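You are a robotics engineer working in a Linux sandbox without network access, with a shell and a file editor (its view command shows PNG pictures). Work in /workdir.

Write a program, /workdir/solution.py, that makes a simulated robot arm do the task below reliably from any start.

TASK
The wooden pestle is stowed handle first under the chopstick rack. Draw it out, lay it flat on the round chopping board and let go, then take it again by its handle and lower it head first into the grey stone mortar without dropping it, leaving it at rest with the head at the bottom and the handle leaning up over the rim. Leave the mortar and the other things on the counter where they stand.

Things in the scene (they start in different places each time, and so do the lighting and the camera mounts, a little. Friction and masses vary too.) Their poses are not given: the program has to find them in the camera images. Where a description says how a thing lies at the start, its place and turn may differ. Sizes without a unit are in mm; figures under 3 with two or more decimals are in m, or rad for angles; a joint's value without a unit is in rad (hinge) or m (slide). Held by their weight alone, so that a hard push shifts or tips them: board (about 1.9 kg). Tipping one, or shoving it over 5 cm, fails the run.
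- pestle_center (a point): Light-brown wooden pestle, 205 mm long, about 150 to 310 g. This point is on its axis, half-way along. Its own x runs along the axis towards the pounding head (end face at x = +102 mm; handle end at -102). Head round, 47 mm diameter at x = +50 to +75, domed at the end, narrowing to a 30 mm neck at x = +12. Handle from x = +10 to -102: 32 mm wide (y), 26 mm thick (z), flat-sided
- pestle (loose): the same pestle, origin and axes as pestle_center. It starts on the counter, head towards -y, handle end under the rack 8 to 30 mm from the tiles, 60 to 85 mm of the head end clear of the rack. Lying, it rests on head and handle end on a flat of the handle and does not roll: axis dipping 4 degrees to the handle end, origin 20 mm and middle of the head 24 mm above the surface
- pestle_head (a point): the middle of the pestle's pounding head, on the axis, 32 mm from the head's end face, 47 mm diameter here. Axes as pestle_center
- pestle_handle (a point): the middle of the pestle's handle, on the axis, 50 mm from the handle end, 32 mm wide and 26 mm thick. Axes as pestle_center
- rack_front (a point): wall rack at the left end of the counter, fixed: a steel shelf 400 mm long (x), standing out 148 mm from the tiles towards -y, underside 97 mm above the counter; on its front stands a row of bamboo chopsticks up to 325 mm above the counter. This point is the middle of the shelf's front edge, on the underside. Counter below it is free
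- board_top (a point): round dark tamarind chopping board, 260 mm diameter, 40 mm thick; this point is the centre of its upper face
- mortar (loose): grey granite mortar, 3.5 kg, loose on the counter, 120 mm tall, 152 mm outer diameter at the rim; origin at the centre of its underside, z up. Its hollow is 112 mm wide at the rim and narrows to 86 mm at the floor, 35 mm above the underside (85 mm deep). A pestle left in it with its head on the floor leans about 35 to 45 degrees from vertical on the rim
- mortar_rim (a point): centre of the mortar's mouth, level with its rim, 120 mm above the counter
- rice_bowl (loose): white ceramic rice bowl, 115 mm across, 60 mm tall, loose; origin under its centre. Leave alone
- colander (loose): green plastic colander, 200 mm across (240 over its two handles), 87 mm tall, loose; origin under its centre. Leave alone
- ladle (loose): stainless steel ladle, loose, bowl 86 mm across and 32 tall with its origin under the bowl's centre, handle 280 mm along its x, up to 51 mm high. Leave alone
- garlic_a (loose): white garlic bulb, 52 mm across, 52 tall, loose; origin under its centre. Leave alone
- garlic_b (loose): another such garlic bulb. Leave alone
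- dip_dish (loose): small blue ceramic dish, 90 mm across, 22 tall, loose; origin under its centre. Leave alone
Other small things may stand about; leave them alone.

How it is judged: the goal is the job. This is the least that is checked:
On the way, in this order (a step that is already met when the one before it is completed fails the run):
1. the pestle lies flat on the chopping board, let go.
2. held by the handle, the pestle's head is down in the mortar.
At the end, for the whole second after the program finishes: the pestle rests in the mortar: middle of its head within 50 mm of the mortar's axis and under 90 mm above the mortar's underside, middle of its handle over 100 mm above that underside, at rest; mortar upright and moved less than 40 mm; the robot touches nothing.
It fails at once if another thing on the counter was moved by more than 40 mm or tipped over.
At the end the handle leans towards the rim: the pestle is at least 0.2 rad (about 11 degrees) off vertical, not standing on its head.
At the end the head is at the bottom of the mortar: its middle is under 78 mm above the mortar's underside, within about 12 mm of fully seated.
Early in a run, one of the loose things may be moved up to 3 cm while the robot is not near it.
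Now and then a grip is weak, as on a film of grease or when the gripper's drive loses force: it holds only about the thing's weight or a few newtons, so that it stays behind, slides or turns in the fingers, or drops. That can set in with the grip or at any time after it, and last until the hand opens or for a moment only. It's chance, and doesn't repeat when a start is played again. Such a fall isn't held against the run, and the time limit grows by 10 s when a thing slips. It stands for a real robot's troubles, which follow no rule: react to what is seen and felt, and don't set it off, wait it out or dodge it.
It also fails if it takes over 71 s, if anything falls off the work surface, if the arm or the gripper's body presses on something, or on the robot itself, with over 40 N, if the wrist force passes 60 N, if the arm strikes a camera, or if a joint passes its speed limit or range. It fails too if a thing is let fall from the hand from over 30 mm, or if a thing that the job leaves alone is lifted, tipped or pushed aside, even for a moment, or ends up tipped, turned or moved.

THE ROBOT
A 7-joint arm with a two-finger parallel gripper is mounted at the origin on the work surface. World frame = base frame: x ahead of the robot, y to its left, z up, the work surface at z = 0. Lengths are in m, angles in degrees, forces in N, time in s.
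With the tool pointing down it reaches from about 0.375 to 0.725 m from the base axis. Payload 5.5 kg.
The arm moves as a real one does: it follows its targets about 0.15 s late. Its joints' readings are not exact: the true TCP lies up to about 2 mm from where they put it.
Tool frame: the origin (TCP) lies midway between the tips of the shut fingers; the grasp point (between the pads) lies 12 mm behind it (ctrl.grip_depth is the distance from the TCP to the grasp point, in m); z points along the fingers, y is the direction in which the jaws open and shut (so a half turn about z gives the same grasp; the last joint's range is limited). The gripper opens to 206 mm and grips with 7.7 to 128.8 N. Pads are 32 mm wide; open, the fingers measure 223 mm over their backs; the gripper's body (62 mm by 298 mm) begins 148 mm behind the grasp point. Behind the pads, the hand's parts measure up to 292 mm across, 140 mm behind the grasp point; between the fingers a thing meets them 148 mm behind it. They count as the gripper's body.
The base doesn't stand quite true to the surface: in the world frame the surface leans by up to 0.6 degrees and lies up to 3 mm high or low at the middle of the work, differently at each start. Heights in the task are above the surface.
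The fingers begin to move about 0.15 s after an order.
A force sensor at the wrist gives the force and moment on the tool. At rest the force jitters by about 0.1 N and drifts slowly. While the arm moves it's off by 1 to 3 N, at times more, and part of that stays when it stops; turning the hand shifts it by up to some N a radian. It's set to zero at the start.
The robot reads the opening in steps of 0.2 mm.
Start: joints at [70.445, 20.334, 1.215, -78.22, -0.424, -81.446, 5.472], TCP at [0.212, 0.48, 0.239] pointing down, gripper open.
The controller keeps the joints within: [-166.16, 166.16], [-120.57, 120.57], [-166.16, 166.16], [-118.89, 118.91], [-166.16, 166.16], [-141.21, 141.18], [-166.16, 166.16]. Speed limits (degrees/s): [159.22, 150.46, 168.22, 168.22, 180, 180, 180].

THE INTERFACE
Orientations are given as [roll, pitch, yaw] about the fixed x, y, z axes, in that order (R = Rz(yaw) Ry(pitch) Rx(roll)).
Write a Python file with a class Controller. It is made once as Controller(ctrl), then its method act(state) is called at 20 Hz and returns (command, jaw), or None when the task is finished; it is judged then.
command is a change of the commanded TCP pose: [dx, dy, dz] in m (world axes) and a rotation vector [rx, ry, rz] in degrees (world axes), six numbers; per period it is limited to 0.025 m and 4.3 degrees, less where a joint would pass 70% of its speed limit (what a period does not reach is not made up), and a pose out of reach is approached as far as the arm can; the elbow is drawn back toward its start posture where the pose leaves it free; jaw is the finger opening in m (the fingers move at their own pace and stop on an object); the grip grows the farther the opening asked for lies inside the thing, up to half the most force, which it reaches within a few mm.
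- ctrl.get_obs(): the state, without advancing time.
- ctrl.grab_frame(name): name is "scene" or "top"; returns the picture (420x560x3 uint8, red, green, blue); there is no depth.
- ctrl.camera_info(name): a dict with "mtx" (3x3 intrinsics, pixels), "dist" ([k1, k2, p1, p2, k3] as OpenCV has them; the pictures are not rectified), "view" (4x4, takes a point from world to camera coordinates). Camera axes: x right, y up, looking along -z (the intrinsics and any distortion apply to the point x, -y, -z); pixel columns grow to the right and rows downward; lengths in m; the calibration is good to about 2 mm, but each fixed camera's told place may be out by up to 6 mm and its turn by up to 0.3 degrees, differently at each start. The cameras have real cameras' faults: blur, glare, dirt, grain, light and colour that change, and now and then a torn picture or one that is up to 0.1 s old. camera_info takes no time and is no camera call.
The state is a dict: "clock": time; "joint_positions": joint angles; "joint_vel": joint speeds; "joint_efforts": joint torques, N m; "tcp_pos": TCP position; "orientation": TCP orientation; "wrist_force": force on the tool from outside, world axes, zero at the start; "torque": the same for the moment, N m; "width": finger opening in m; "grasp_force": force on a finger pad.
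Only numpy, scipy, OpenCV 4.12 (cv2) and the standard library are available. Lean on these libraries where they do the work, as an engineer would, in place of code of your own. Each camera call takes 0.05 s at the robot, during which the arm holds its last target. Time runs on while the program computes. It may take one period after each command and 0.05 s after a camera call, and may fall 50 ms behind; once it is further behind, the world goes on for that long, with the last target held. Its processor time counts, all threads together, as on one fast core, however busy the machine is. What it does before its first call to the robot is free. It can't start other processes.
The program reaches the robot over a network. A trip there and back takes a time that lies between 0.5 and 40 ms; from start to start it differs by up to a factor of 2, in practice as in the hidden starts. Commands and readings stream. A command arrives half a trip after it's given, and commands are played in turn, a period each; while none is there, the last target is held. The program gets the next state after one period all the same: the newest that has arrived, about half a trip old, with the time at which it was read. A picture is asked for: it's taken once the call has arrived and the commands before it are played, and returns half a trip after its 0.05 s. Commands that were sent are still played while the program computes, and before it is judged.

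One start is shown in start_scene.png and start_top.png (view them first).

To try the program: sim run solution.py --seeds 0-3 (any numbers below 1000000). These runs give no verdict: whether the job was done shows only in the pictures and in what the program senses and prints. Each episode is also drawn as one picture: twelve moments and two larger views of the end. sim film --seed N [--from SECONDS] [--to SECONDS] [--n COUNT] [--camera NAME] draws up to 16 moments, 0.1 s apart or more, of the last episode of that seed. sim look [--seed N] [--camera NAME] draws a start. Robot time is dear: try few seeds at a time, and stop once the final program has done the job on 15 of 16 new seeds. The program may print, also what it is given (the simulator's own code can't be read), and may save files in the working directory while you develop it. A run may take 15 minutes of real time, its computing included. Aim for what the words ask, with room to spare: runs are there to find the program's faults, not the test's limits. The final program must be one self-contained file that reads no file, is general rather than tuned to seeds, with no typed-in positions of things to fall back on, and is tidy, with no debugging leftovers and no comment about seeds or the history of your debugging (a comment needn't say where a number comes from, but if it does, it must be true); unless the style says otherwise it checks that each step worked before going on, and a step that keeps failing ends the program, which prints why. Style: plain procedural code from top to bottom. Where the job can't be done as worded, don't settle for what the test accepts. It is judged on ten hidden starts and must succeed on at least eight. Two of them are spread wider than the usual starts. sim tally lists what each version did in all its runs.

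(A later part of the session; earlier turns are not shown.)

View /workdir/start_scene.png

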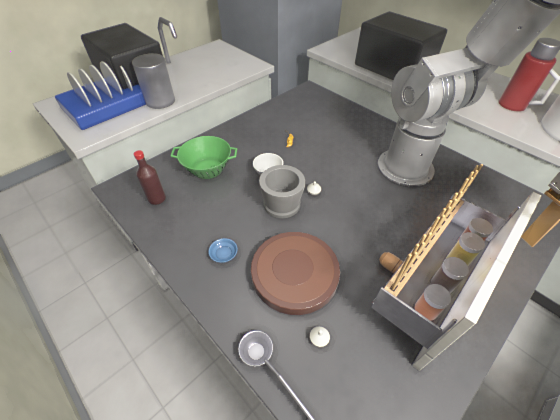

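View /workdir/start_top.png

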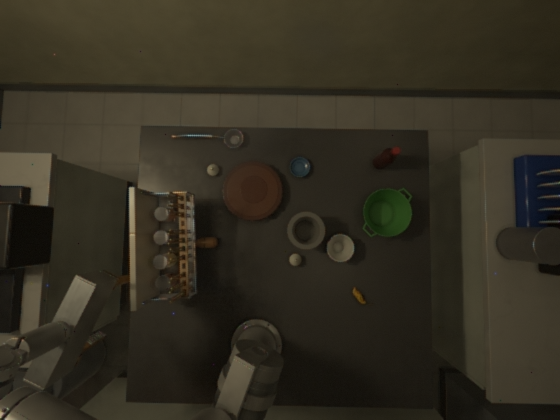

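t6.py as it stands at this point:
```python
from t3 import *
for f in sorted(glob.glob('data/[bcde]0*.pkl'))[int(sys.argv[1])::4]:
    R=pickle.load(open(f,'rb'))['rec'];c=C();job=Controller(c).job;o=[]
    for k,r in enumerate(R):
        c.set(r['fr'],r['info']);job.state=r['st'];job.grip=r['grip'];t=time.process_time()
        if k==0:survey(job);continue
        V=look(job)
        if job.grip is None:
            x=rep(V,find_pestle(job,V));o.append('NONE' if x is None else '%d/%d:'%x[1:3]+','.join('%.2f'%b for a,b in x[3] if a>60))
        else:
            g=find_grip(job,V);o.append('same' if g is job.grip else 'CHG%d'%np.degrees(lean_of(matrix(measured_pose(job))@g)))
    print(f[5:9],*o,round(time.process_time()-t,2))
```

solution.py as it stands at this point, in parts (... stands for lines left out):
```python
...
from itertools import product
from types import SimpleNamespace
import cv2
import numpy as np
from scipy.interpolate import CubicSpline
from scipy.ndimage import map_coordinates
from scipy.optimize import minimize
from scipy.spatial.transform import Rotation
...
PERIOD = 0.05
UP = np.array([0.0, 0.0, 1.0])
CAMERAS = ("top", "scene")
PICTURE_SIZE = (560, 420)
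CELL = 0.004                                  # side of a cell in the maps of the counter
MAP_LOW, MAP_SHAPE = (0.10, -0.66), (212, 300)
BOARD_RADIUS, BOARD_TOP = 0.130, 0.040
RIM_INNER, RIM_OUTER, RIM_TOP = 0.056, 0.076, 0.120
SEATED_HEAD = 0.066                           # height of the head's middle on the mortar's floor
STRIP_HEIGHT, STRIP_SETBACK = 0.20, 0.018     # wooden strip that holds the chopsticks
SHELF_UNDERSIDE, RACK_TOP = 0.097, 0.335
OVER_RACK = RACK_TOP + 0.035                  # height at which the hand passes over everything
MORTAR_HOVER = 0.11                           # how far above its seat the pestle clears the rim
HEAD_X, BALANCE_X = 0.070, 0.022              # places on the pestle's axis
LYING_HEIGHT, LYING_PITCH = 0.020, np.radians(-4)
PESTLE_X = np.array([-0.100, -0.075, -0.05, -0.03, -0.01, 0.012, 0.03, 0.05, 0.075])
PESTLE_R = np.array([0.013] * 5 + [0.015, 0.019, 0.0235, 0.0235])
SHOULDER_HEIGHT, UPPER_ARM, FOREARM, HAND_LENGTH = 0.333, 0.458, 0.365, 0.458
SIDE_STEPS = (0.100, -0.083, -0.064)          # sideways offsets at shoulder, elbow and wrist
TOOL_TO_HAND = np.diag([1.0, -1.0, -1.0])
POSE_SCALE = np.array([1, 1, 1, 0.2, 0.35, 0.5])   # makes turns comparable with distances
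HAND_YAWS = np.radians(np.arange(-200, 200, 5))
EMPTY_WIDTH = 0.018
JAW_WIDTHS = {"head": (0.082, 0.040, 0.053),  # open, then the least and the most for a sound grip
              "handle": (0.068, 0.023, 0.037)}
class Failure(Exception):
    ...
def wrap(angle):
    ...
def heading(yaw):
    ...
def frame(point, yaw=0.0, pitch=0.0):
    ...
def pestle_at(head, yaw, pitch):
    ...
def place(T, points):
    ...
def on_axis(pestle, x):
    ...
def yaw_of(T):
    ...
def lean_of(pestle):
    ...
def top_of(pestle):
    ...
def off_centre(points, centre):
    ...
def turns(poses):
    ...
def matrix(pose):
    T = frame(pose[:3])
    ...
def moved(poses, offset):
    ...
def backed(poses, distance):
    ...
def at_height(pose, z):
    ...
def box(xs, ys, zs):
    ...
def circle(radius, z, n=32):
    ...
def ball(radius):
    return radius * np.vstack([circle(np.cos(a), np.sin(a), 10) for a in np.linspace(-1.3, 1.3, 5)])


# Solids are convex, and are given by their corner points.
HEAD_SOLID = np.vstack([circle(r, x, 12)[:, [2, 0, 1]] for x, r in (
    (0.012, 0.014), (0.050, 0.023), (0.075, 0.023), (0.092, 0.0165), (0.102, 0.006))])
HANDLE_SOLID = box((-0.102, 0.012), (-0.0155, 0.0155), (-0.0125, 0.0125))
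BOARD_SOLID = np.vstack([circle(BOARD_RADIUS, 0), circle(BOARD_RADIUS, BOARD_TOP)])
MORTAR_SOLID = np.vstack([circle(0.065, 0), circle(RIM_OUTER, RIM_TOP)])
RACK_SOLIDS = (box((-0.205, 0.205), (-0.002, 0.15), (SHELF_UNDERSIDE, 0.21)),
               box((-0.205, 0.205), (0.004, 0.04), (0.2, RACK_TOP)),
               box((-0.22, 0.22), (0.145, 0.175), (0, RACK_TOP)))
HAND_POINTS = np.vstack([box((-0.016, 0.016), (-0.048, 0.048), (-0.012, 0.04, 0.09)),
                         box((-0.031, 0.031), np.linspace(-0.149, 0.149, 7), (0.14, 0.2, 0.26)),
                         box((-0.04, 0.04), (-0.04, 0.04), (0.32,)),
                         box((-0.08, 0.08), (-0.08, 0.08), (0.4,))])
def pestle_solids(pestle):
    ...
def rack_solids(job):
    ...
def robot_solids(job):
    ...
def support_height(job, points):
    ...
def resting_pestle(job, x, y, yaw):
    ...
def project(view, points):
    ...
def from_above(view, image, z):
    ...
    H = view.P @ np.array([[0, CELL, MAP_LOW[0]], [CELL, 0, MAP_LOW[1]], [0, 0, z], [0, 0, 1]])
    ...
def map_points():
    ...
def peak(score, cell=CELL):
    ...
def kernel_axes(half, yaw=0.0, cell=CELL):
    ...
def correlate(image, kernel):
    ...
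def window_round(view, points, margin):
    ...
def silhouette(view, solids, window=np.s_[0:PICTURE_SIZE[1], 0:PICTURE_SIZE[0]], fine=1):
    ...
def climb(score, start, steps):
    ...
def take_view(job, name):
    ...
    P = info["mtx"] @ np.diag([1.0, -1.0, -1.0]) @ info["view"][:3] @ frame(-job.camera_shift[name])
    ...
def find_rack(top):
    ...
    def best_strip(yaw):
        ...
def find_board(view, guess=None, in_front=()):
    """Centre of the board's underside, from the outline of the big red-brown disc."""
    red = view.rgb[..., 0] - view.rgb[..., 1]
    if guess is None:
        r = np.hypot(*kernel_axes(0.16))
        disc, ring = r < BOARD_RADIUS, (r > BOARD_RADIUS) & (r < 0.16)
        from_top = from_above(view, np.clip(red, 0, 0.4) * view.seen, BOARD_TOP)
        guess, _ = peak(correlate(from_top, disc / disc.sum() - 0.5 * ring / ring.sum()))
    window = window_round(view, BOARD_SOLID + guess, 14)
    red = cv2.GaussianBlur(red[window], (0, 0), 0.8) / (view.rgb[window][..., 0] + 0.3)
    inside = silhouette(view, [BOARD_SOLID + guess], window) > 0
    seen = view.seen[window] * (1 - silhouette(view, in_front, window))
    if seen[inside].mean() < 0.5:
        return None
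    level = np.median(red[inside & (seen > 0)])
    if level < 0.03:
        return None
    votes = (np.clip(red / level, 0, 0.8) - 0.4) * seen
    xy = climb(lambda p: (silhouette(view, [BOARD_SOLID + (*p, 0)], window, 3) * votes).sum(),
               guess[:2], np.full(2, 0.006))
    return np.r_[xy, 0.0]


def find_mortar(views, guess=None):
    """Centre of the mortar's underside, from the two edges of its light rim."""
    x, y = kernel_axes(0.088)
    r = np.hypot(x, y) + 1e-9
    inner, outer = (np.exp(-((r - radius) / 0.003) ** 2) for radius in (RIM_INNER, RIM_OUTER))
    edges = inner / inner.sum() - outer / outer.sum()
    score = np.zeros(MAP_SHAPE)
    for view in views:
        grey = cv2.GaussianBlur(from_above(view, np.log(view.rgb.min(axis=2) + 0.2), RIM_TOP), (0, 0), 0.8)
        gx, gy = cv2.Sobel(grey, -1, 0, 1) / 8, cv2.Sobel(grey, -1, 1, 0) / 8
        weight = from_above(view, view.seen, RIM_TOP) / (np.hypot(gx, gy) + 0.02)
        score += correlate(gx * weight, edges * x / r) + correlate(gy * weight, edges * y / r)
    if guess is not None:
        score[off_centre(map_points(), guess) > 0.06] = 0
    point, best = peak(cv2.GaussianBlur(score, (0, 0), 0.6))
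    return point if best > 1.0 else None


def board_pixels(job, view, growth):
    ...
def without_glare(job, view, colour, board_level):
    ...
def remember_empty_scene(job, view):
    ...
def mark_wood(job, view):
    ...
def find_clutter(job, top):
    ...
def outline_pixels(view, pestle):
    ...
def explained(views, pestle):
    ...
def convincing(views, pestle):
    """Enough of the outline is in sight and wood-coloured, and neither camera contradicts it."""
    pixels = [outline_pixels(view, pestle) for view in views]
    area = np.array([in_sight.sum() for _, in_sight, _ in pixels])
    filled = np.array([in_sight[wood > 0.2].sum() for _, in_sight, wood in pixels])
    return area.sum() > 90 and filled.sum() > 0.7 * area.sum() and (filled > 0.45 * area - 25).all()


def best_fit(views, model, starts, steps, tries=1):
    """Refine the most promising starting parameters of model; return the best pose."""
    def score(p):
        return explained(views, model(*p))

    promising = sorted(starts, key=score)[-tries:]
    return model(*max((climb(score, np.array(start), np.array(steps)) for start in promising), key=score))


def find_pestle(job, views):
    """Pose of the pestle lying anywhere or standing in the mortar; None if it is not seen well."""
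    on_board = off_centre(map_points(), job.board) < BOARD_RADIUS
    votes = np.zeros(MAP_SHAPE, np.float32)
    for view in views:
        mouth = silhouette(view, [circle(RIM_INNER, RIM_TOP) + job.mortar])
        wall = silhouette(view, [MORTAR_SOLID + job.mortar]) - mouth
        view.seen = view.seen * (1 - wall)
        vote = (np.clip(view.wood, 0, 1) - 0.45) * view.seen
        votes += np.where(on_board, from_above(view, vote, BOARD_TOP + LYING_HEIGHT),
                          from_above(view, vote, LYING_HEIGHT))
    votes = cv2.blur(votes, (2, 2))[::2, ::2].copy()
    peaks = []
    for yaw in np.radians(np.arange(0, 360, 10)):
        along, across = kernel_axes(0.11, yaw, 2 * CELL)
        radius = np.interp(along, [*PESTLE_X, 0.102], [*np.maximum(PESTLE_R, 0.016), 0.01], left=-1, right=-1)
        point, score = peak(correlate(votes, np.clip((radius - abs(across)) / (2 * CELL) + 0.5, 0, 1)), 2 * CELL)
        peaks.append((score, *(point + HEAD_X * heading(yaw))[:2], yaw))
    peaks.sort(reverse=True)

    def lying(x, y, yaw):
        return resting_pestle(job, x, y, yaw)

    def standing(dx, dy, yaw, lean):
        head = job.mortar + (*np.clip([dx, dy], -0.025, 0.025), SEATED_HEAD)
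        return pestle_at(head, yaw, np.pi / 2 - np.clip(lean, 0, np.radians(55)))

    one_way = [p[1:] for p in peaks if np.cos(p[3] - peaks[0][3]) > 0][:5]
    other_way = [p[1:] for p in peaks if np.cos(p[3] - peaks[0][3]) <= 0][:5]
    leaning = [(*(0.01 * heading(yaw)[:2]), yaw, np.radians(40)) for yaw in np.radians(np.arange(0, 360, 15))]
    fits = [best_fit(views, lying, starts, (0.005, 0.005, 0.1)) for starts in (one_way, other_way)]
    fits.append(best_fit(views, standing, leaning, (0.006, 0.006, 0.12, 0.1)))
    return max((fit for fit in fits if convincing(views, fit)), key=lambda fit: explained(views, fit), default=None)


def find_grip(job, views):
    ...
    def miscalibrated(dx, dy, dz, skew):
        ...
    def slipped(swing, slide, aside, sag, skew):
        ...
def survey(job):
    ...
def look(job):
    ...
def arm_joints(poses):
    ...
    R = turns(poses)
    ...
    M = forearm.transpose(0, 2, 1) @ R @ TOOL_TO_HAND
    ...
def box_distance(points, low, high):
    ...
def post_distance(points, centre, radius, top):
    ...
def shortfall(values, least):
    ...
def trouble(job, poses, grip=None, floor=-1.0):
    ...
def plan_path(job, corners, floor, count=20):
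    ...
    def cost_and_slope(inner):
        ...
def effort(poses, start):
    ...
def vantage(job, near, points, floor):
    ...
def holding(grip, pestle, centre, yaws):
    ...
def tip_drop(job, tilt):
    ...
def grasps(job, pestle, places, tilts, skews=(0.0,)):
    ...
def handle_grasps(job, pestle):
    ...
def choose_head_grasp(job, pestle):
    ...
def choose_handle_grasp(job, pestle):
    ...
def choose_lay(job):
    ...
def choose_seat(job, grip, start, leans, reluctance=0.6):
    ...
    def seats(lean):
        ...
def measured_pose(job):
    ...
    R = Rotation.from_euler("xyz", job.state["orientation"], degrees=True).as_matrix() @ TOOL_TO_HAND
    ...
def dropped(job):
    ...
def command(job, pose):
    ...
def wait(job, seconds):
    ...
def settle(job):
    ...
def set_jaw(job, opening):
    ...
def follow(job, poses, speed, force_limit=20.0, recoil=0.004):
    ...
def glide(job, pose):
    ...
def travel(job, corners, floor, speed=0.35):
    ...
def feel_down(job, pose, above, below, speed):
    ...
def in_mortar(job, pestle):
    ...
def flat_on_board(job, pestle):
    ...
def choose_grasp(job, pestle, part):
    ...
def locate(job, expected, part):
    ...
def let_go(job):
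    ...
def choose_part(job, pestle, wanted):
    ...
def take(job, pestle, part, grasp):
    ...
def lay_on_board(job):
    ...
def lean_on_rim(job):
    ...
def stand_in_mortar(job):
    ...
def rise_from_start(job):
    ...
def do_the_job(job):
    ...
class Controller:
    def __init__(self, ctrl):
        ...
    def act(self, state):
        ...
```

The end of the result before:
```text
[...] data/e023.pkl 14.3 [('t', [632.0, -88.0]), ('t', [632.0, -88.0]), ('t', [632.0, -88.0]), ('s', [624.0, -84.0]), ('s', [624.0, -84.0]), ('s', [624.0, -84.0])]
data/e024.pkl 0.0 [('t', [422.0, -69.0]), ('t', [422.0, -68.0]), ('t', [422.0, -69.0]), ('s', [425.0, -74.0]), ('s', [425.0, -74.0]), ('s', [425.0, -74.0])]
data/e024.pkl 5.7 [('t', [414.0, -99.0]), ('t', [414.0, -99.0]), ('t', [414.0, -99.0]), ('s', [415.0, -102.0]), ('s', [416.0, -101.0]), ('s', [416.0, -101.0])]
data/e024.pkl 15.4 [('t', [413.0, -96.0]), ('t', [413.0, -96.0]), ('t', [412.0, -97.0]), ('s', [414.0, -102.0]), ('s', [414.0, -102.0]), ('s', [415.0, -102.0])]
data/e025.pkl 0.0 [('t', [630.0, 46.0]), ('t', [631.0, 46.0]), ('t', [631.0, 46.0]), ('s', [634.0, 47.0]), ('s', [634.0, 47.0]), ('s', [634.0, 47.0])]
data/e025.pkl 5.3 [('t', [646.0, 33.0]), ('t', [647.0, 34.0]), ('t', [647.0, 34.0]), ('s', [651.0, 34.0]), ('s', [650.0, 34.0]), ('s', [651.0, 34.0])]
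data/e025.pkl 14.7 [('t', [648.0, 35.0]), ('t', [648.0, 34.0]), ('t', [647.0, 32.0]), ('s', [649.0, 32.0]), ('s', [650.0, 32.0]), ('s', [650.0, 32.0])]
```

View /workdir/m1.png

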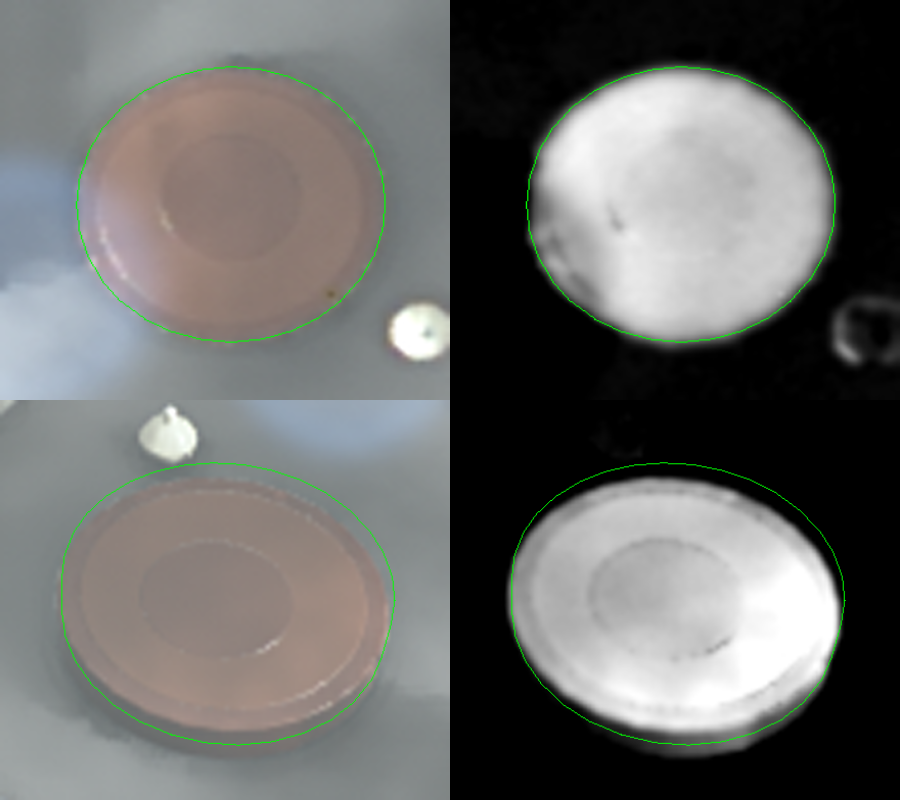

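```bash
cd /workdir && cp solution.py sol_v1.py && python3 - <<'E'
s=open('solution.py').read()
old=s[s.index("    xy = climb(lambda p: (silhouette(view, [BOARD_SOLID"):s.index("def find_mortar")]
new='''
    def score(xy):
        # The board's side may lie in deep shade, so a lack of red counts against its upper face only.
        whole, face = (silhouette(view, [solid + (*xy, 0)], window, 3) for solid in (BOARD_SOLID, BOARD_FACE))
        return (whole * np.maximum(votes, 0) + face * np.minimum(votes, 0)).sum()

    return np.r_[climb(score, guess[:2], np.full(2, 0.006)), 0.0]


'''
s=s.replace(old,new)
s=s.replace("BOARD_SOLID = np.vstack([circle(BOARD_RADIUS, 0), circle(BOARD_RADIUS, BOARD_TOP)])","BOARD_FACE = circle(BOARD_RADIUS, BOARD_TOP)\nBOARD_SOLID = np.vstack([circle(BOARD_RADIUS, 0), BOARD_FACE])")
s=s.replace('''def best_fit(views''','''def head_first_under_rack(job, pestle):
    """The pestle is never stowed this way round, though its head alone can pass for a handle."""
    head, handle = place(np.linalg.inv(job.rack), on_axis(pestle, np.array([HEAD_X, -0.1])))
    return abs(head[0]) < 0.25 and head[1] > max(handle[1], -0.03)


def best_fit(views''')
s=s.replace('''    return max((fit for fit in fits if convincing(views, fit)), key=lambda fit: explained(views, fit), default=None)''','''    fits = [fit for fit in fits if convincing(views, fit) and not head_first_under_rack(job, fit)]
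    return max(fits, key=lambda fit: explained(views, fit), default=None)''')
open('solution.py','w').write(s)
E
python3 t9.py; sed -i "s#data/\[bcde\]0\*.pkl#data/[b-r][01]*.pkl#" t6.py; for i in 0 1 2 3; do python3 t6.py $i > o$i.txt & done; wait; cat o?.txt|sort
```

```text
data/s00.pkl shift [16.  3.] pestle [-3. -6.] mortar [ 2. -1.] yaw joint/top rel rack [-16. -17.]
data/s01.pkl shift [-13.   2.] pestle [0. 0.] mortar [-3. -1.] yaw joint/top rel rack [2. 2.]
data/s02.pkl shift [  2. -10.] pestle [0. 0.] mortar [-1.  2.] yaw joint/top rel rack [-8. -9.]
data/s03.pkl shift [-7. -7.] pestle [-6. -1.] mortar [-0.  2.] yaw joint/top rel rack [-5. -1.]
data/s04.pkl shift [2. 3.] pestle [-2.  1.] mortar [ 2. -1.] yaw joint/top rel rack [10. 11.]
data/s05.pkl shift [-3.  1.] pestle [-4.  1.] mortar [ 0. -1.] yaw joint/top rel rack [-5. -2.]
data/s06.pkl shift [-5. -5.] pestle [ 1. -0.] mortar [-1. -3.] yaw joint/top rel rack [3. 3.]
data/s07.pkl shift [ 3. -9.] pestle [-4. -5.] mortar [-0. -4.] yaw joint/top rel rack [-18. -18.]
data/s08.pkl shift [-7. -6.] pestle [-2. -4.] mortar [-2. -3.] yaw joint/top rel rack [-3. -3.]
data/s09.pkl shift [ 5. -6.] pestle [0. 1.] mortar [-2. -3.] yaw joint/top rel rack [11. 10.]
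data/s10.pkl shift [-2. -7.] pestle [-4. -3.] mortar [-1. -2.] yaw joint/top rel rack [4. 3.]
data/s11.pkl shift [-10.  -5.] pestle [-0.  0.] mortar [-4. -5.] yaw joint/top rel rack [-12. -12.]
data/s12.pkl shift [-8. -1.] pestle [-5. -4.] mortar [-7. -3.] yaw joint/top rel rack [1. 6.]
data/s13.pkl shift [5. 0.] pestle [-3. -1.] mortar [-1.  1.] yaw joint/top rel rack [2. 2.]
data/s14.pkl shift [-6. -4.] pestle [-3. -3.] mortar [-2. -1.] yaw joint/top rel rack [10.  9.]
data/s15.pkl shift [-8. -6.] pestle [0. 0.] mortar [-5. -0.] yaw joint/top rel rack [11. 11.]
data/s16.pkl shift [ -8. -15.] pestle [-4. -5.] mortar [-2. -1.] yaw joint/top rel rack [15. 14.]
data/s17.pkl shift [-12.   3.] pestle [-4. -4.] mortar [ 0. -2.] yaw joint/top rel rack [11. 17.]
data/s18.pkl shift [-4. -6.] pestle [-0.  0.] mortar [-2. -0.] yaw joint/top rel rack [6. 6.]
data/s19.pkl shift [ 6. -0.] pestle [ 0. -0.] mortar [-1. -2.] yaw joint/top rel rack [9. 9.]
data/e020.pkl shift [-4. -6.] pestle [ 1. -2.] mortar [-6. -5.] yaw joint/top rel rack [-10. -11.]
data/e021.pkl shift [7. 4.] pestle [-4. -5.] mortar [-2. -7.] yaw joint/top rel rack [-8. -4.]
data/e022.pkl shift [  2. -12.] pestle [-3. -4.] mortar [-1. -4.] yaw joint/top rel rack [12. 16.]
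data/e023.pkl shift [ 4. -9.] pestle [-0. -3.] mortar [-0. -3.] yaw joint/top rel rack [-12. -11.]
data/e024.pkl shift [-9.  1.] pestle [-0.  0.] mortar [-2. -4.] yaw joint/top rel rack [14. 14.]
data/e025.pkl shift [-6. -3.] pestle [-1. -1.] mortar [-5. -4.] yaw joint/top rel rack [-12. -12.]
data/f026.pkl shift [-14. -10.] pestle [-5. -2.] mortar [-0. -2.] yaw joint/top rel rack [-8. -7.]
data/f027.pkl shift [ -1. -11.] pestle [ 2. -4.] mortar [ 2. -0.] yaw joint/top rel rack [-13. -15.]
data/h1007.pkl shift [ -6. -10.] pestle [ 1. -5.] mortar [-3. -5.] yaw joint/top rel rack [-4. -5.]
[-2.821 -4.569 -1.814 -2.041 -1.628 -2.101] [6.767 5.076 2.186 2.135 2.22  2.098]
b000 -107/94:0.99,0.99 same -91/94:1.00,0.90 same -100/43:1.00,0.91 0.38
b001 -106/94:1.00 same -119/94:0.98,0.96 same -136/43:1.00,0.89 0.38
b003 -93/94:1.00,1.00 same -96/94:0.99,0.95 same -114/42:1.00,0.89 0.38
b004 -73/94:1.00,0.99 same -77/94:1.00,0.96 same -111/43:1.00,0.85 0.41
b005 -92/94:0.96,0.99 same -92/94:0.97,0.96 same -101/42:1.00,0.95 0.41
b006 -113/94:1.00 same -126/94:0.99,0.96 same -127/42:1.00,0.89 0.38
b008 -99/94:0.96,0.99 same -103/94:1.00,0.96 same -109/42:1.00,0.87 0.39
b010 -72/94:1.00,0.99 same -75/94:0.99,0.95 same -81/43:1.00,0.94 0.4
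b012 -81/94:1.00,0.99 same -67/94:0.91,0.96 same -109/44:0.97,0.95 0.37
c007 -110/94:1.00,0.99 same -112/94:0.98,0.89 same -101/42:1.00,0.88 0.39
c013 -80/94:0.79,1.00 -80/94:0.76,1.00 same -69/94:0.97,0.94 same -107/42:1.00,0.91 0.39
c014 -77/94:1.00,0.99 -73/94:0.99,0.97 same -85/94:0.99,0.95 same -116/41:1.00,0.86 0.38
c015 -92/94:1.00 same -90/94:0.97,0.93 CHG4 71/37:1.00,0.96 0.39
d010 -72/94:1.00,0.99 -99/106:0.99,0.97 same -89/94:0.99,0.94 same -94/43:1.00,0.94 0.39
d016 -60/94:0.95,0.95 CHG106 same same same same same 0.25
d017 -82/94:1.00,1.00 same -75/94:1.00,0.95 -71/94:0.98,0.98 same -117/43:1.00,0.93 0.44
d018 -104/94:1.00 same -118/94:0.97,0.96 30/94:1.00,0.99 same 38/38:1.00,0.95 0.39
d019 -93/94:1.00 same -113/94:0.99,0.94 same -122/39:1.00,0.93 same -124/43:1.00,0.94 0.44
e011 -136/94:1.00 CHG159 -113/94:0.96,0.93 same -131/39:1.00,0.87 0.38
e016 -60/94:0.95,0.95 -60/94:1.00,0.94 same -59/94:0.95,0.95 same -114/43:1.00,0.87 -114/43:1.00,0.87 -113/43:1.00,0.93 0.39
e017 -83/94:1.00,1.00 same -75/94:1.00,0.95 same -111/44:1.00,0.93 0.39
e020 -101/94:0.99 same -90/94:1.00,0.95 same -124/42:1.00,0.84 0.42
e021 -99/94:0.99,0.98 same -98/94:0.99,0.84 same -131/41:1.00,0.86 0.38
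e022 -74/94:1.00,1.00 same -89/94:1.00,0.97 same -97/41:1.00,0.82 0.37
e023 -110/94:1.00,0.99 same -110/94:0.99,0.98 same -122/41:1.00,0.87 0.37
e024 -95/94:1.00 same -102/94:1.00,0.88 same -100/42:1.00,0.89 0.4
e025 -107/94:0.99,0.99 same -97/94:0.97,0.95 same -104/43:0.99,0.90 0.38
f011 -135/94:1.00 same -131/94:0.79,0.96 same -131/41:1.00,0.87 0.38
f016 -61/94:0.97,0.95 same -70/94:0.94,0.95 same -112/39:0.97,0.81 0.39
f026 -88/94:0.97,1.00 same -90/94:0.97,0.94 same -97/43:1.00,0.95 0.37
f027 -103/94:0.99,0.97 same -100/94:1.00,0.98 CHG12 -113/42:1.00,0.89 0.37
g016 -61/94:0.97,0.95 same -70/94:0.93,0.95 same -115/43:0.99,0.90 0.41
g026 -88/94:0.97,1.00 CHG107 -88/94:0.96,0.96 same -91/43:1.00,0.96 0.41
h100 -94/94:0.96,0.98 -95/94:0.80,0.98 -96/94:0.82,0.98 0.36
```

```bash
cd /workdir && python3 - <<'E'
s=open('solution.py').read()
s=s.replace("so a lack of red counts against its upper face only.","so a lack of red counts for less there.")
s=s.replace("(whole * np.maximum(votes, 0) + face * np.minimum(votes, 0)).sum()","(votes * np.where(votes > 0, whole, 0.6 * face + 0.4 * whole)).sum()")
open('solution.py','w').write(s)
E
python3 t9.py; for i in 0 1 2 3; do python3 t6.py $i > o$i.txt & done; wait; cat o?.txt|sort | grep -E "NONE|CHG|h100"
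```

```text
data/s00.pkl shift [17.  3.] pestle [-2. -5.] mortar [ 3. -1.] yaw joint/top rel rack [-17. -17.]
data/s01.pkl shift [-11.   3.] pestle [-0. -0.] mortar [-1.  1.] yaw joint/top rel rack [2. 2.]
data/s02.pkl shift [  3. -10.] pestle [0. 0.] mortar [-0.  2.] yaw joint/top rel rack [-8. -8.]
data/s03.pkl shift [-5. -6.] pestle [-4.  2.] mortar [2. 4.] yaw joint/top rel rack [-2. -1.]
data/s04.pkl shift [3. 3.] pestle [-1.  2.] mortar [ 3. -0.] yaw joint/top rel rack [11. 11.]
data/s05.pkl shift [-1.  3.] pestle [-2.  1.] mortar [2. 1.] yaw joint/top rel rack [-5. -2.]
data/s06.pkl shift [-5. -4.] pestle [-0.  0.] mortar [ 0. -2.] yaw joint/top rel rack [1. 1.]
data/s07.pkl shift [ 5. -7.] pestle [-1. -3.] mortar [ 2. -2.] yaw joint/top rel rack [-17. -17.]
data/s08.pkl shift [-4. -5.] pestle [ 1. -3.] mortar [ 1. -2.] yaw joint/top rel rack [-1. -4.]
data/s09.pkl shift [ 6. -5.] pestle [ 1. -0.] mortar [-1. -2.] yaw joint/top rel rack [11. 10.]
data/s10.pkl shift [-1. -6.] pestle [-3. -2.] mortar [ 0. -2.] yaw joint/top rel rack [5. 4.]
data/s11.pkl shift [-8. -5.] pestle [0. 0.] mortar [-1. -4.] yaw joint/top rel rack [-12. -12.]
data/s12.pkl shift [-6.  0.] pestle [-3. -3.] mortar [-5. -2.] yaw joint/top rel rack [3. 5.]
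data/s13.pkl shift [7. 1.] pestle [-2. -1.] mortar [1. 1.] yaw joint/top rel rack [3. 2.]
data/s14.pkl shift [-4. -2.] pestle [-1. -0.] mortar [-0.  1.] yaw joint/top rel rack [8. 9.]
data/s15.pkl shift [-6. -5.] pestle [0. 0.] mortar [-4.  1.] yaw joint/top rel rack [12. 12.]
data/s16.pkl shift [ -6. -14.] pestle [-2. -4.] mortar [-1.  0.] yaw joint/top rel rack [14. 14.]
data/s17.pkl shift [-11.   4.] pestle [-3. -2.] mortar [ 1. -0.] yaw joint/top rel rack [11. 16.]
data/s18.pkl shift [-3. -4.] pestle [0. 0.] mortar [-1.  1.] yaw joint/top rel rack [6. 5.]
data/s19.pkl shift [7. 2.] pestle [ 0. -0.] mortar [ 1. -0.] yaw joint/top rel rack [10.  9.]
data/e020.pkl shift [-2. -4.] pestle [ 1. -1.] mortar [-5. -4.] yaw joint/top rel rack [-10. -11.]
data/e021.pkl shift [9. 6.] pestle [-1. -2.] mortar [ 1. -5.] yaw joint/top rel rack [-8. -5.]
data/e022.pkl shift [  3. -10.] pestle [-2. -2.] mortar [ 1. -2.] yaw joint/top rel rack [14. 16.]
data/e023.pkl shift [ 5. -8.] pestle [ 2. -1.] mortar [ 1. -2.] yaw joint/top rel rack [-11. -11.]
data/e024.pkl shift [-6.  3.] pestle [0. 0.] mortar [ 1. -1.] yaw joint/top rel rack [14. 14.]
data/e025.pkl shift [-4. -1.] pestle [-2. -1.] mortar [-3. -2.] yaw joint/top rel rack [-12. -12.]
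data/f026.pkl shift [-12.  -8.] pestle [-4.  1.] mortar [ 2. -0.] yaw joint/top rel rack [-9. -7.]
data/f027.pkl shift [  1. -10.] pestle [ 3. -1.] mortar [4. 1.] yaw joint/top rel rack [-15. -15.]
data/h1007.pkl shift [-5. -9.] pestle [-0. -4.] mortar [-2. -4.] yaw joint/top rel rack [-3. -3.]
[-1.173 -3.268 -0.856 -1.022  0.019 -0.815] [6.665 5.151 1.642 1.756 2.16  1.918]
c015 -92/94:1.00 same -90/94:0.99,0.94 CHG4 70/39:1.00,0.95 0.39
e011 -133/94:1.00 CHG159 -113/94:0.96,0.93 same -131/39:1.00,0.88 0.41
f027 -102/94:0.99 same -100/94:1.00,0.98 CHG12 -112/42:1.00,0.90 0.37
g016 -59/94:0.98,0.97 CHG107 -71/94:0.97,0.95 same -115/43:1.00,0.91 0.37
g026 -86/94:0.99,1.00 CHG108 -89/94:0.98,0.97 same -91/44:1.00,0.96 0.39
h100 -92/94:0.98,0.99 -94/94:0.82,0.98 -96/94:0.82,0.97 0.41
```

```bash
cd /workdir && awk 'length>120' solution.py; sim run solution.py --seeds 1007-1011
```

```text
seed 1007: ran (41.93 s, 3.13 s of it while the program computed)
  peaks (forces smoothed over 0.04 s; joint_speed as a share of its limit): {'wrist_N': 11.61, 'joint_speed': 0.59}
  printed:
    Done: the pestle leans in the mortar.
seed 1008: ran (41.91 s, 3.32 s of it while the program computed)
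  peaks (forces smoothed over 0.04 s; joint_speed as a share of its limit): {'wrist_N': 14.76, 'joint_speed': 0.53}
  printed:
    Done: the pestle leans in the mortar.
seed 1009: ran (44.28 s, 3.32 s of it while the program computed)
  peaks (forces smoothed over 0.04 s; joint_speed as a share of its limit): {'wrist_N': 10.81, 'joint_speed': 0.56}
  printed:
    Done: the pestle leans in the mortar.
seed 1010: ran (43.47 s, 3.38 s of it while the program computed)
  peaks (forces smoothed over 0.04 s; joint_speed as a share of its limit): {'wrist_N': 19.5, 'joint_speed': 0.52}
  printed:
    Done: the pestle leans in the mortar.
seed 1011: ran (41.84 s, 3.04 s of it while the program computed)
  peaks (forces smoothed over 0.04 s; joint_speed as a share of its limit): {'wrist_N': 15.35, 'joint_speed': 0.49}
  printed:
    Done: the pestle leans in the mortar.
seed 1007 drawn, picture: /workdir/pics/film_76_1007.png
seed 1008 drawn, picture: /workdir/pics/film_76_1008.png
seed 1009 drawn, picture: /workdir/pics/film_76_1009.png
seed 1010 drawn, picture: /workdir/pics/film_76_1010.png
seed 1011 drawn, picture: /workdir/pics/film_76_1011.png
5 run
```

View /workdir/pics/film_76_1007.png

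```bash
cd /workdir && sim run solution.py --seeds 1012-1015; sim tally | tail -30
```

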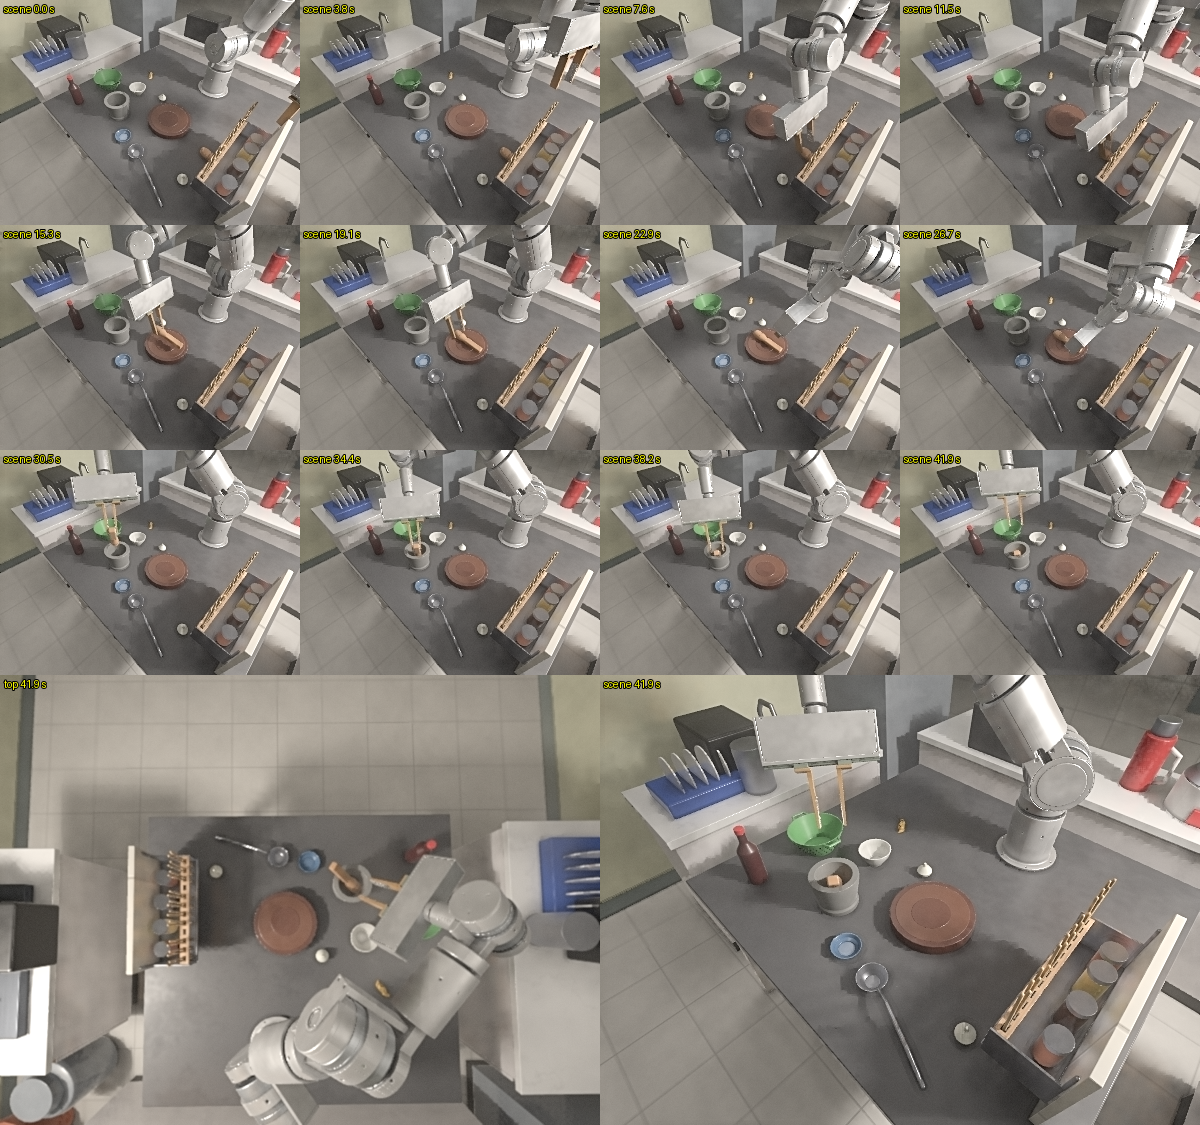

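```text
seed 1012: ran (42.33 s, 3.81 s of it while the program computed)
  peaks (forces smoothed over 0.04 s; joint_speed as a share of its limit): {'wrist_N': 21.96, 'joint_speed': 0.58}
  printed:
    Done: the pestle leans in the mortar.
seed 1013: ran (42.78 s, 3.53 s of it while the program computed)
  peaks (forces smoothed over 0.04 s; joint_speed as a share of its limit): {'wrist_N': 8.39, 'joint_speed': 0.59}
  printed:
    Done: the pestle leans in the mortar.
seed 1014: ran (41.13 s, 3.42 s of it while the program computed)
  peaks (forces smoothed over 0.04 s; joint_speed as a share of its limit): {'wrist_N': 10.7, 'joint_speed': 0.49}
  printed:
    Done: the pestle leans in the mortar.
seed 1015: ran (41.69 s, 3.65 s of it while the program computed)
  peaks (forces smoothed over 0.04 s; joint_speed as a share of its limit): {'wrist_N': 18.49, 'joint_speed': 0.46}
  printed:
    Done: the pestle leans in the mortar.
seed 1012 drawn, picture: /workdir/pics/film_80_1012.png
seed 1013 drawn, picture: /workdir/pics/film_80_1013.png
seed 1014 drawn, picture: /workdir/pics/film_80_1014.png
seed 1015 drawn, picture: /workdir/pics/film_80_1015.png
4 run
versions 1-15: 46 runs
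version 16, dev_hdrop.py: 1 runs, on seeds 10; peak wrist force 16 N, highest fall 15 mm, largest shift of a thing to be left alone 0 mm
version 17, dev_hturn.py: 1 runs, on seeds 16; peak wrist force 10 N, highest fall 6 mm, largest shift of a thing to be left alone 0 mm
version 18, dev.py: 8 runs, on seeds 11,17,20-25; peak wrist force 15 N, highest fall 32 mm, largest shift of a thing to be left alone 1 mm
version 19, dev.py: 1 runs, on seeds 11; peak wrist force 17 N, highest fall 1 mm, largest shift of a thing to be left alone 0 mm
version 20, dev_hturn.py: 1 runs, on seeds 16; peak wrist force 9 N, highest fall 1 mm, largest shift of a thing to be left alone 0 mm
version 21, dev_hweak.py: 1 runs, on seeds 26; peak wrist force 14 N, highest fall 1 mm, largest shift of a thing to be left alone 0 mm
version 22, dev_turn.py: 1 runs, on seeds 27; peak wrist force 20 N, highest fall 1 mm, largest shift of a thing to be left alone 0 mm
version 23, dev_hturn.py: 1 runs, on seeds 16; peak wrist force 14 N, highest fall 1 mm, largest shift of a thing to be left alone 0 mm
version 24, dev_hweak.py: 1 runs, on seeds 26; peak wrist force 13 N, highest fall 1 mm, largest shift of a thing to be left alone 0 mm
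version 25, solution.py: 8 runs, on seeds 1000-1007; peak wrist force 20 N, highest fall 2 mm, largest shift of a thing to be left alone 1 mm
version 26, dev.py: 1 runs, on seeds 1007; peak wrist force 7 N, highest fall 0 mm, largest shift of a thing to be left alone 0 mm
version 27, solution.py as it stands: 9 runs, on seeds 1007-1015; peak wrist force 22 N, highest fall 1 mm, largest shift of a thing to be left alone 0 mm
```

```bash
cd /workdir && sim run solution.py --seeds 1016-1019
```

```text
seed 1016: ran (42.29 s, 3.48 s of it while the program computed)
  peaks (forces smoothed over 0.04 s; joint_speed as a share of its limit): {'wrist_N': 11.49, 'joint_speed': 0.52}
  printed:
    Done: the pestle leans in the mortar.
seed 1017: ran (41.87 s, 3.13 s of it while the program computed)
  peaks (forces smoothed over 0.04 s; joint_speed as a share of its limit): {'wrist_N': 15.04, 'joint_speed': 0.54}
  printed:
    Done: the pestle leans in the mortar.
seed 1018: ran (42.08 s, 3.41 s of it while the program computed)
  peaks (forces smoothed over 0.04 s; joint_speed as a share of its limit): {'wrist_N': 10.0, 'joint_speed': 0.53}
  printed:
    Done: the pestle leans in the mortar.
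seed 1019: ran (43.96 s, 3.79 s of it while the program computed)
  peaks (forces smoothed over 0.04 s; joint_speed as a share of its limit): {'wrist_N': 13.77, 'joint_speed': 0.48}
  printed:
    Done: the pestle leans in the mortar.
seed 1016 drawn, picture: /workdir/pics/film_84_1016.png
seed 1017 drawn, picture: /workdir/pics/film_84_1017.png
seed 1018 drawn, picture: /workdir/pics/film_84_1018.png
seed 1019 drawn, picture: /workdir/pics/film_84_1019.png
4 run
```

```bash
cd /workdir && sim run solution.py --seeds 1020-1023; sim tally | tail -1; python3 - <<'E'
import cv2,glob,numpy as np
a=[];b=[]
for s in range(1008,1024):
    im=cv2.imread(sorted(glob.glob(f'pics/film_*_{s}.png'))[-1])
    t=np.hstack([im[790:1030,230:500],im[790:1030,720:990]]).copy();cv2.putText(t,str(s),(4,18),0,.6,(0,255,255),2);a.append(t)
    t=cv2.resize(im[225:450,600:900][60:190,90:250],None,fx=2,fy=2);cv2.putText(t,str(s),(4,18),0,.6,(0,255,255),2);b.append(t)
a+=[np.zeros_like(a[0])]*2
cv2.imwrite('m1.png',np.vstack([np.hstack(a[i:i+3]) for i in range(0,18,3)]))
cv2.imwrite('m2.png',np.vstack([np.hstack(b[i:i+4]) for i in range(0,16,4)]))
E
```

View /workdir/m1.png

View /workdir/m2.png

```text
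seed 1020: ran (42.18 s, 3.56 s of it while the program computed)
  peaks (forces smoothed over 0.04 s; joint_speed as a share of its limit): {'wrist_N': 20.23, 'joint_speed': 0.53}
  printed:
    Done: the pestle leans in the mortar.
seed 1021: ran (42.46 s, 3.57 s of it while the program computed)
  peaks (forces smoothed over 0.04 s; joint_speed as a share of its limit): {'wrist_N': 13.17, 'joint_speed': 0.59}
  printed:
    Done: the pestle leans in the mortar.
seed 1022: ran (41.88 s, 3.58 s of it while the program computed)
  peaks (forces smoothed over 0.04 s; joint_speed as a share of its limit): {'wrist_N': 9.85, 'joint_speed': 0.6}
  printed:
    Done: the pestle leans in the mortar.
seed 1023: ran (41.11 s, 2.75 s of it while the program computed)
  peaks (forces smoothed over 0.04 s; joint_speed as a share of its limit): {'wrist_N': 16.03, 'joint_speed': 0.5}
  printed:
    Done: the pestle leans in the mortar.
seed 1020 drawn, picture: /workdir/pics/film_88_1020.png
seed 1021 drawn, picture: /workdir/pics/film_88_1021.png
seed 1022 drawn, picture: /workdir/pics/film_88_1022.png
seed 1023 drawn, picture: /workdir/pics/film_88_1023.png
4 run
version 27, solution.py as it stands: 17 runs, on seeds 1007-1023; peak wrist force 22 N, highest fall 2 mm, largest shift of a thing to be left alone 0 mm
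```

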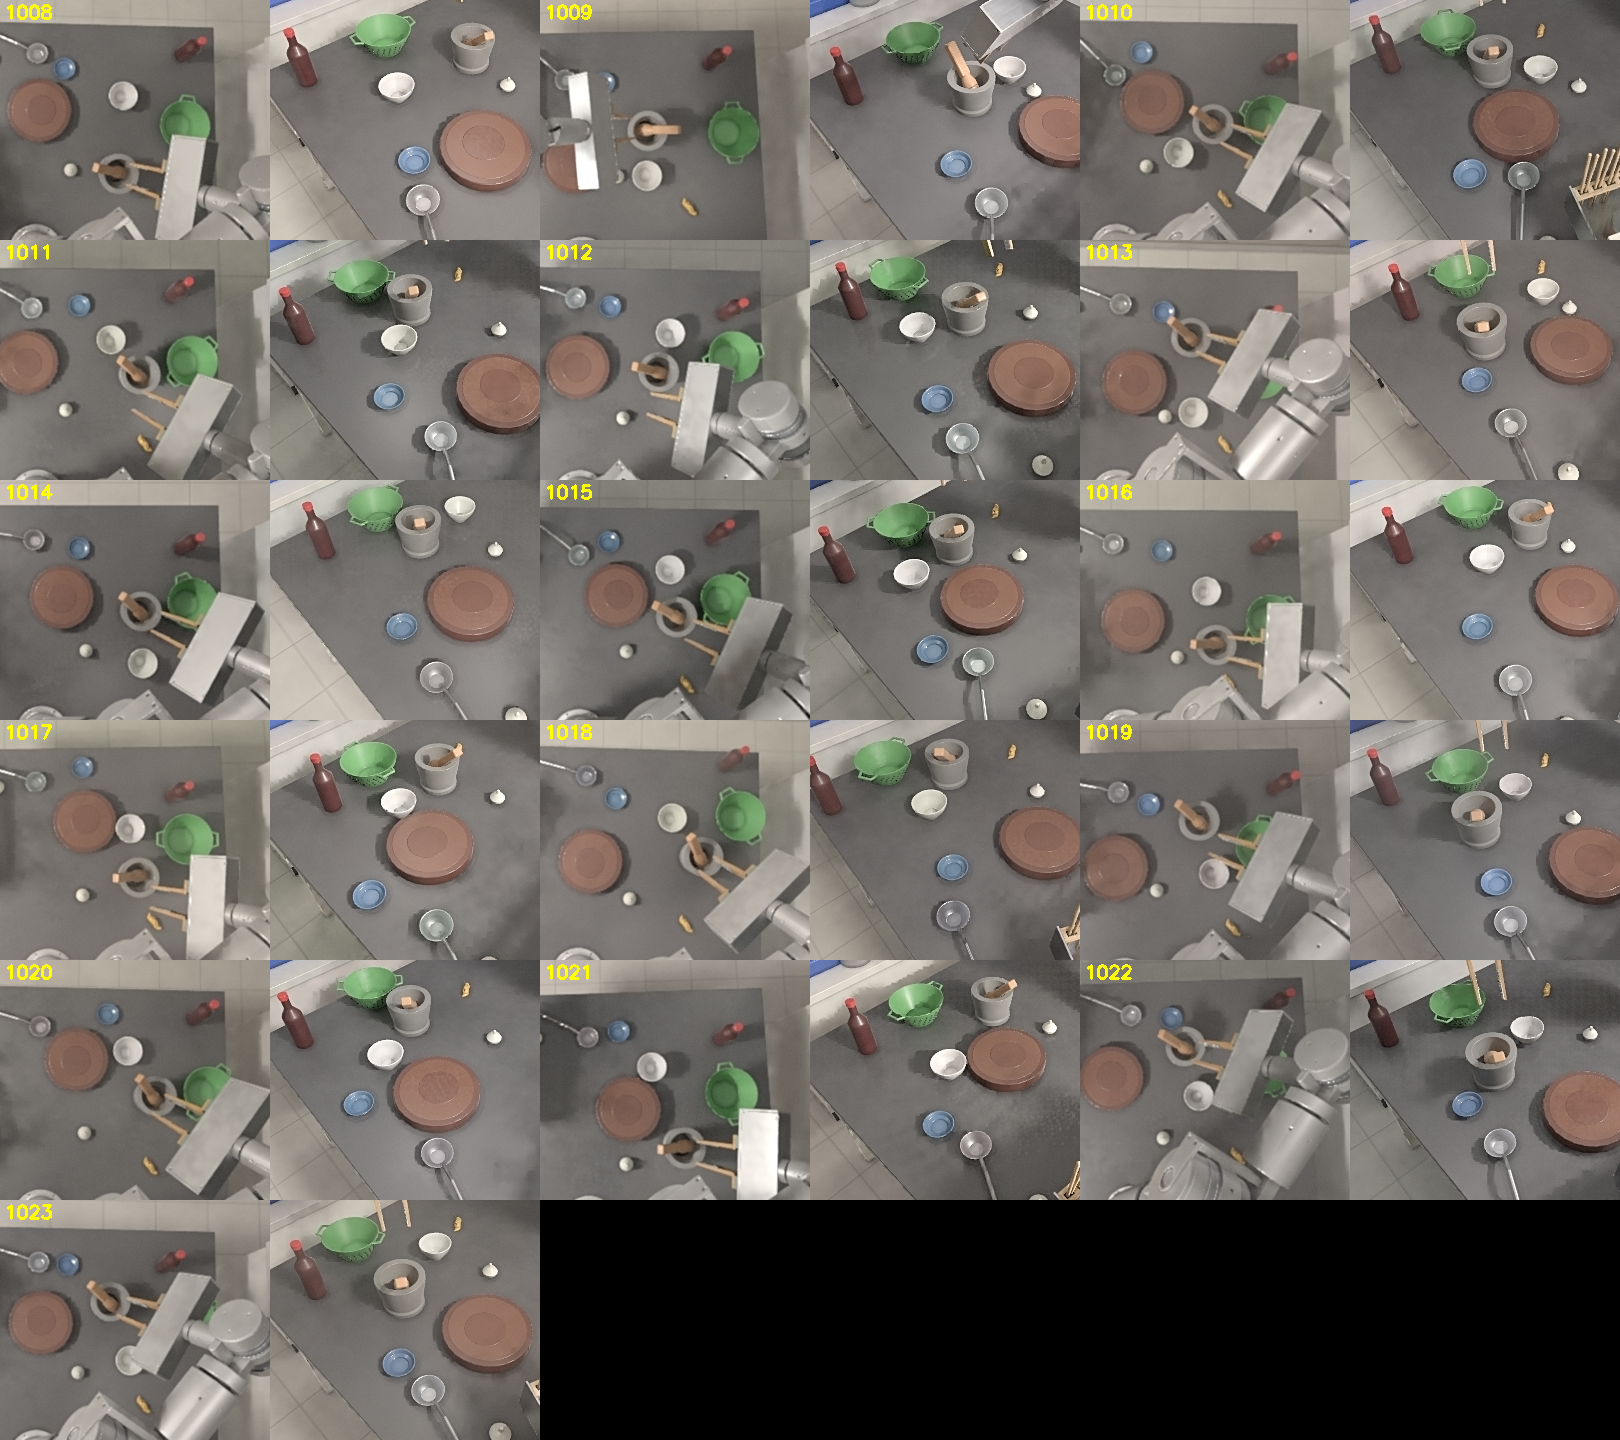

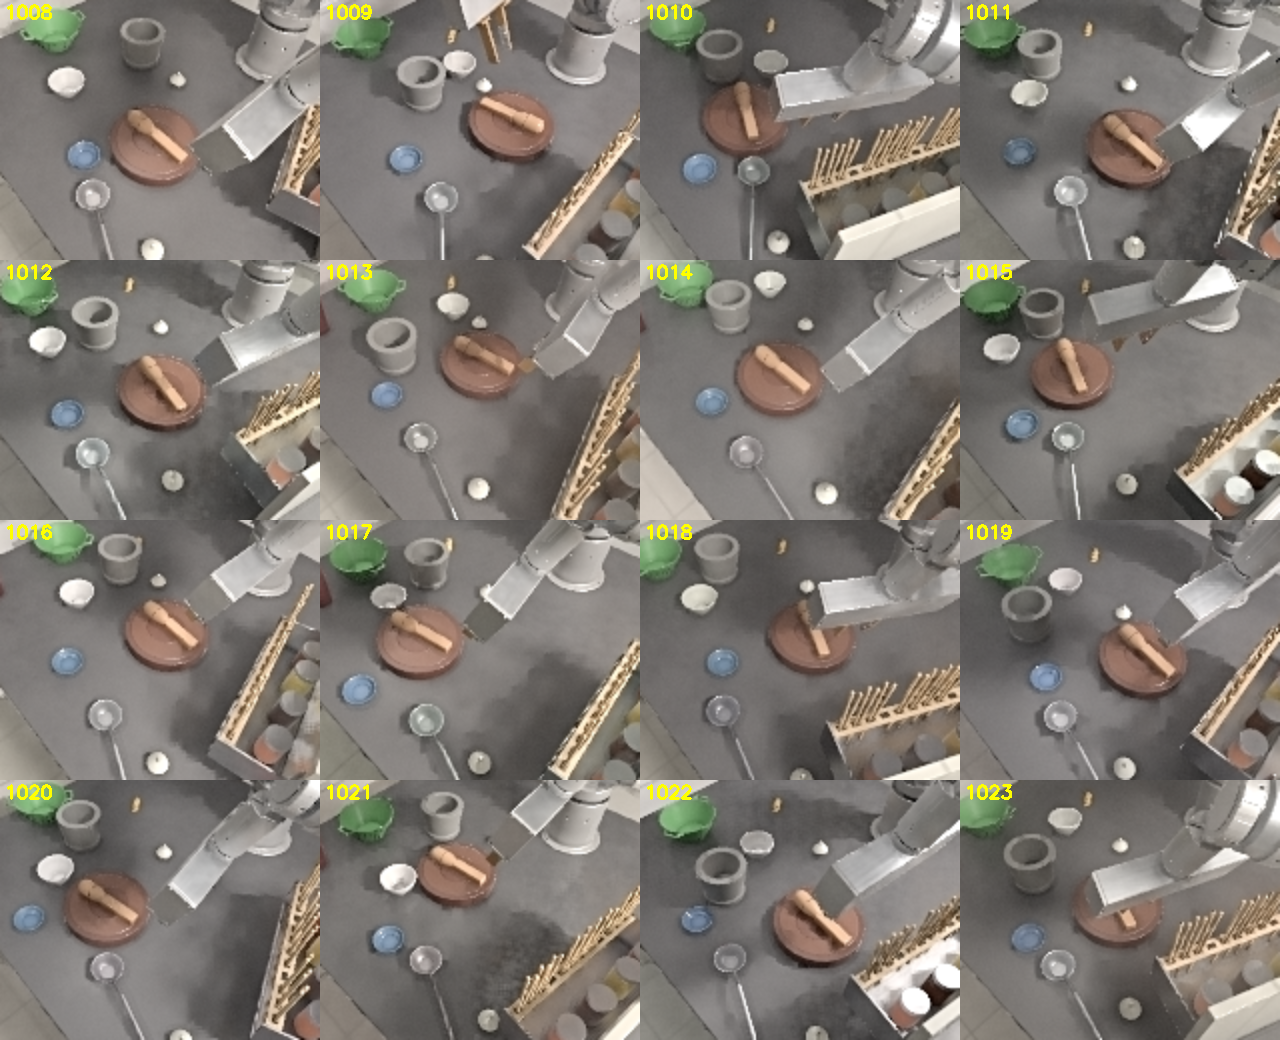

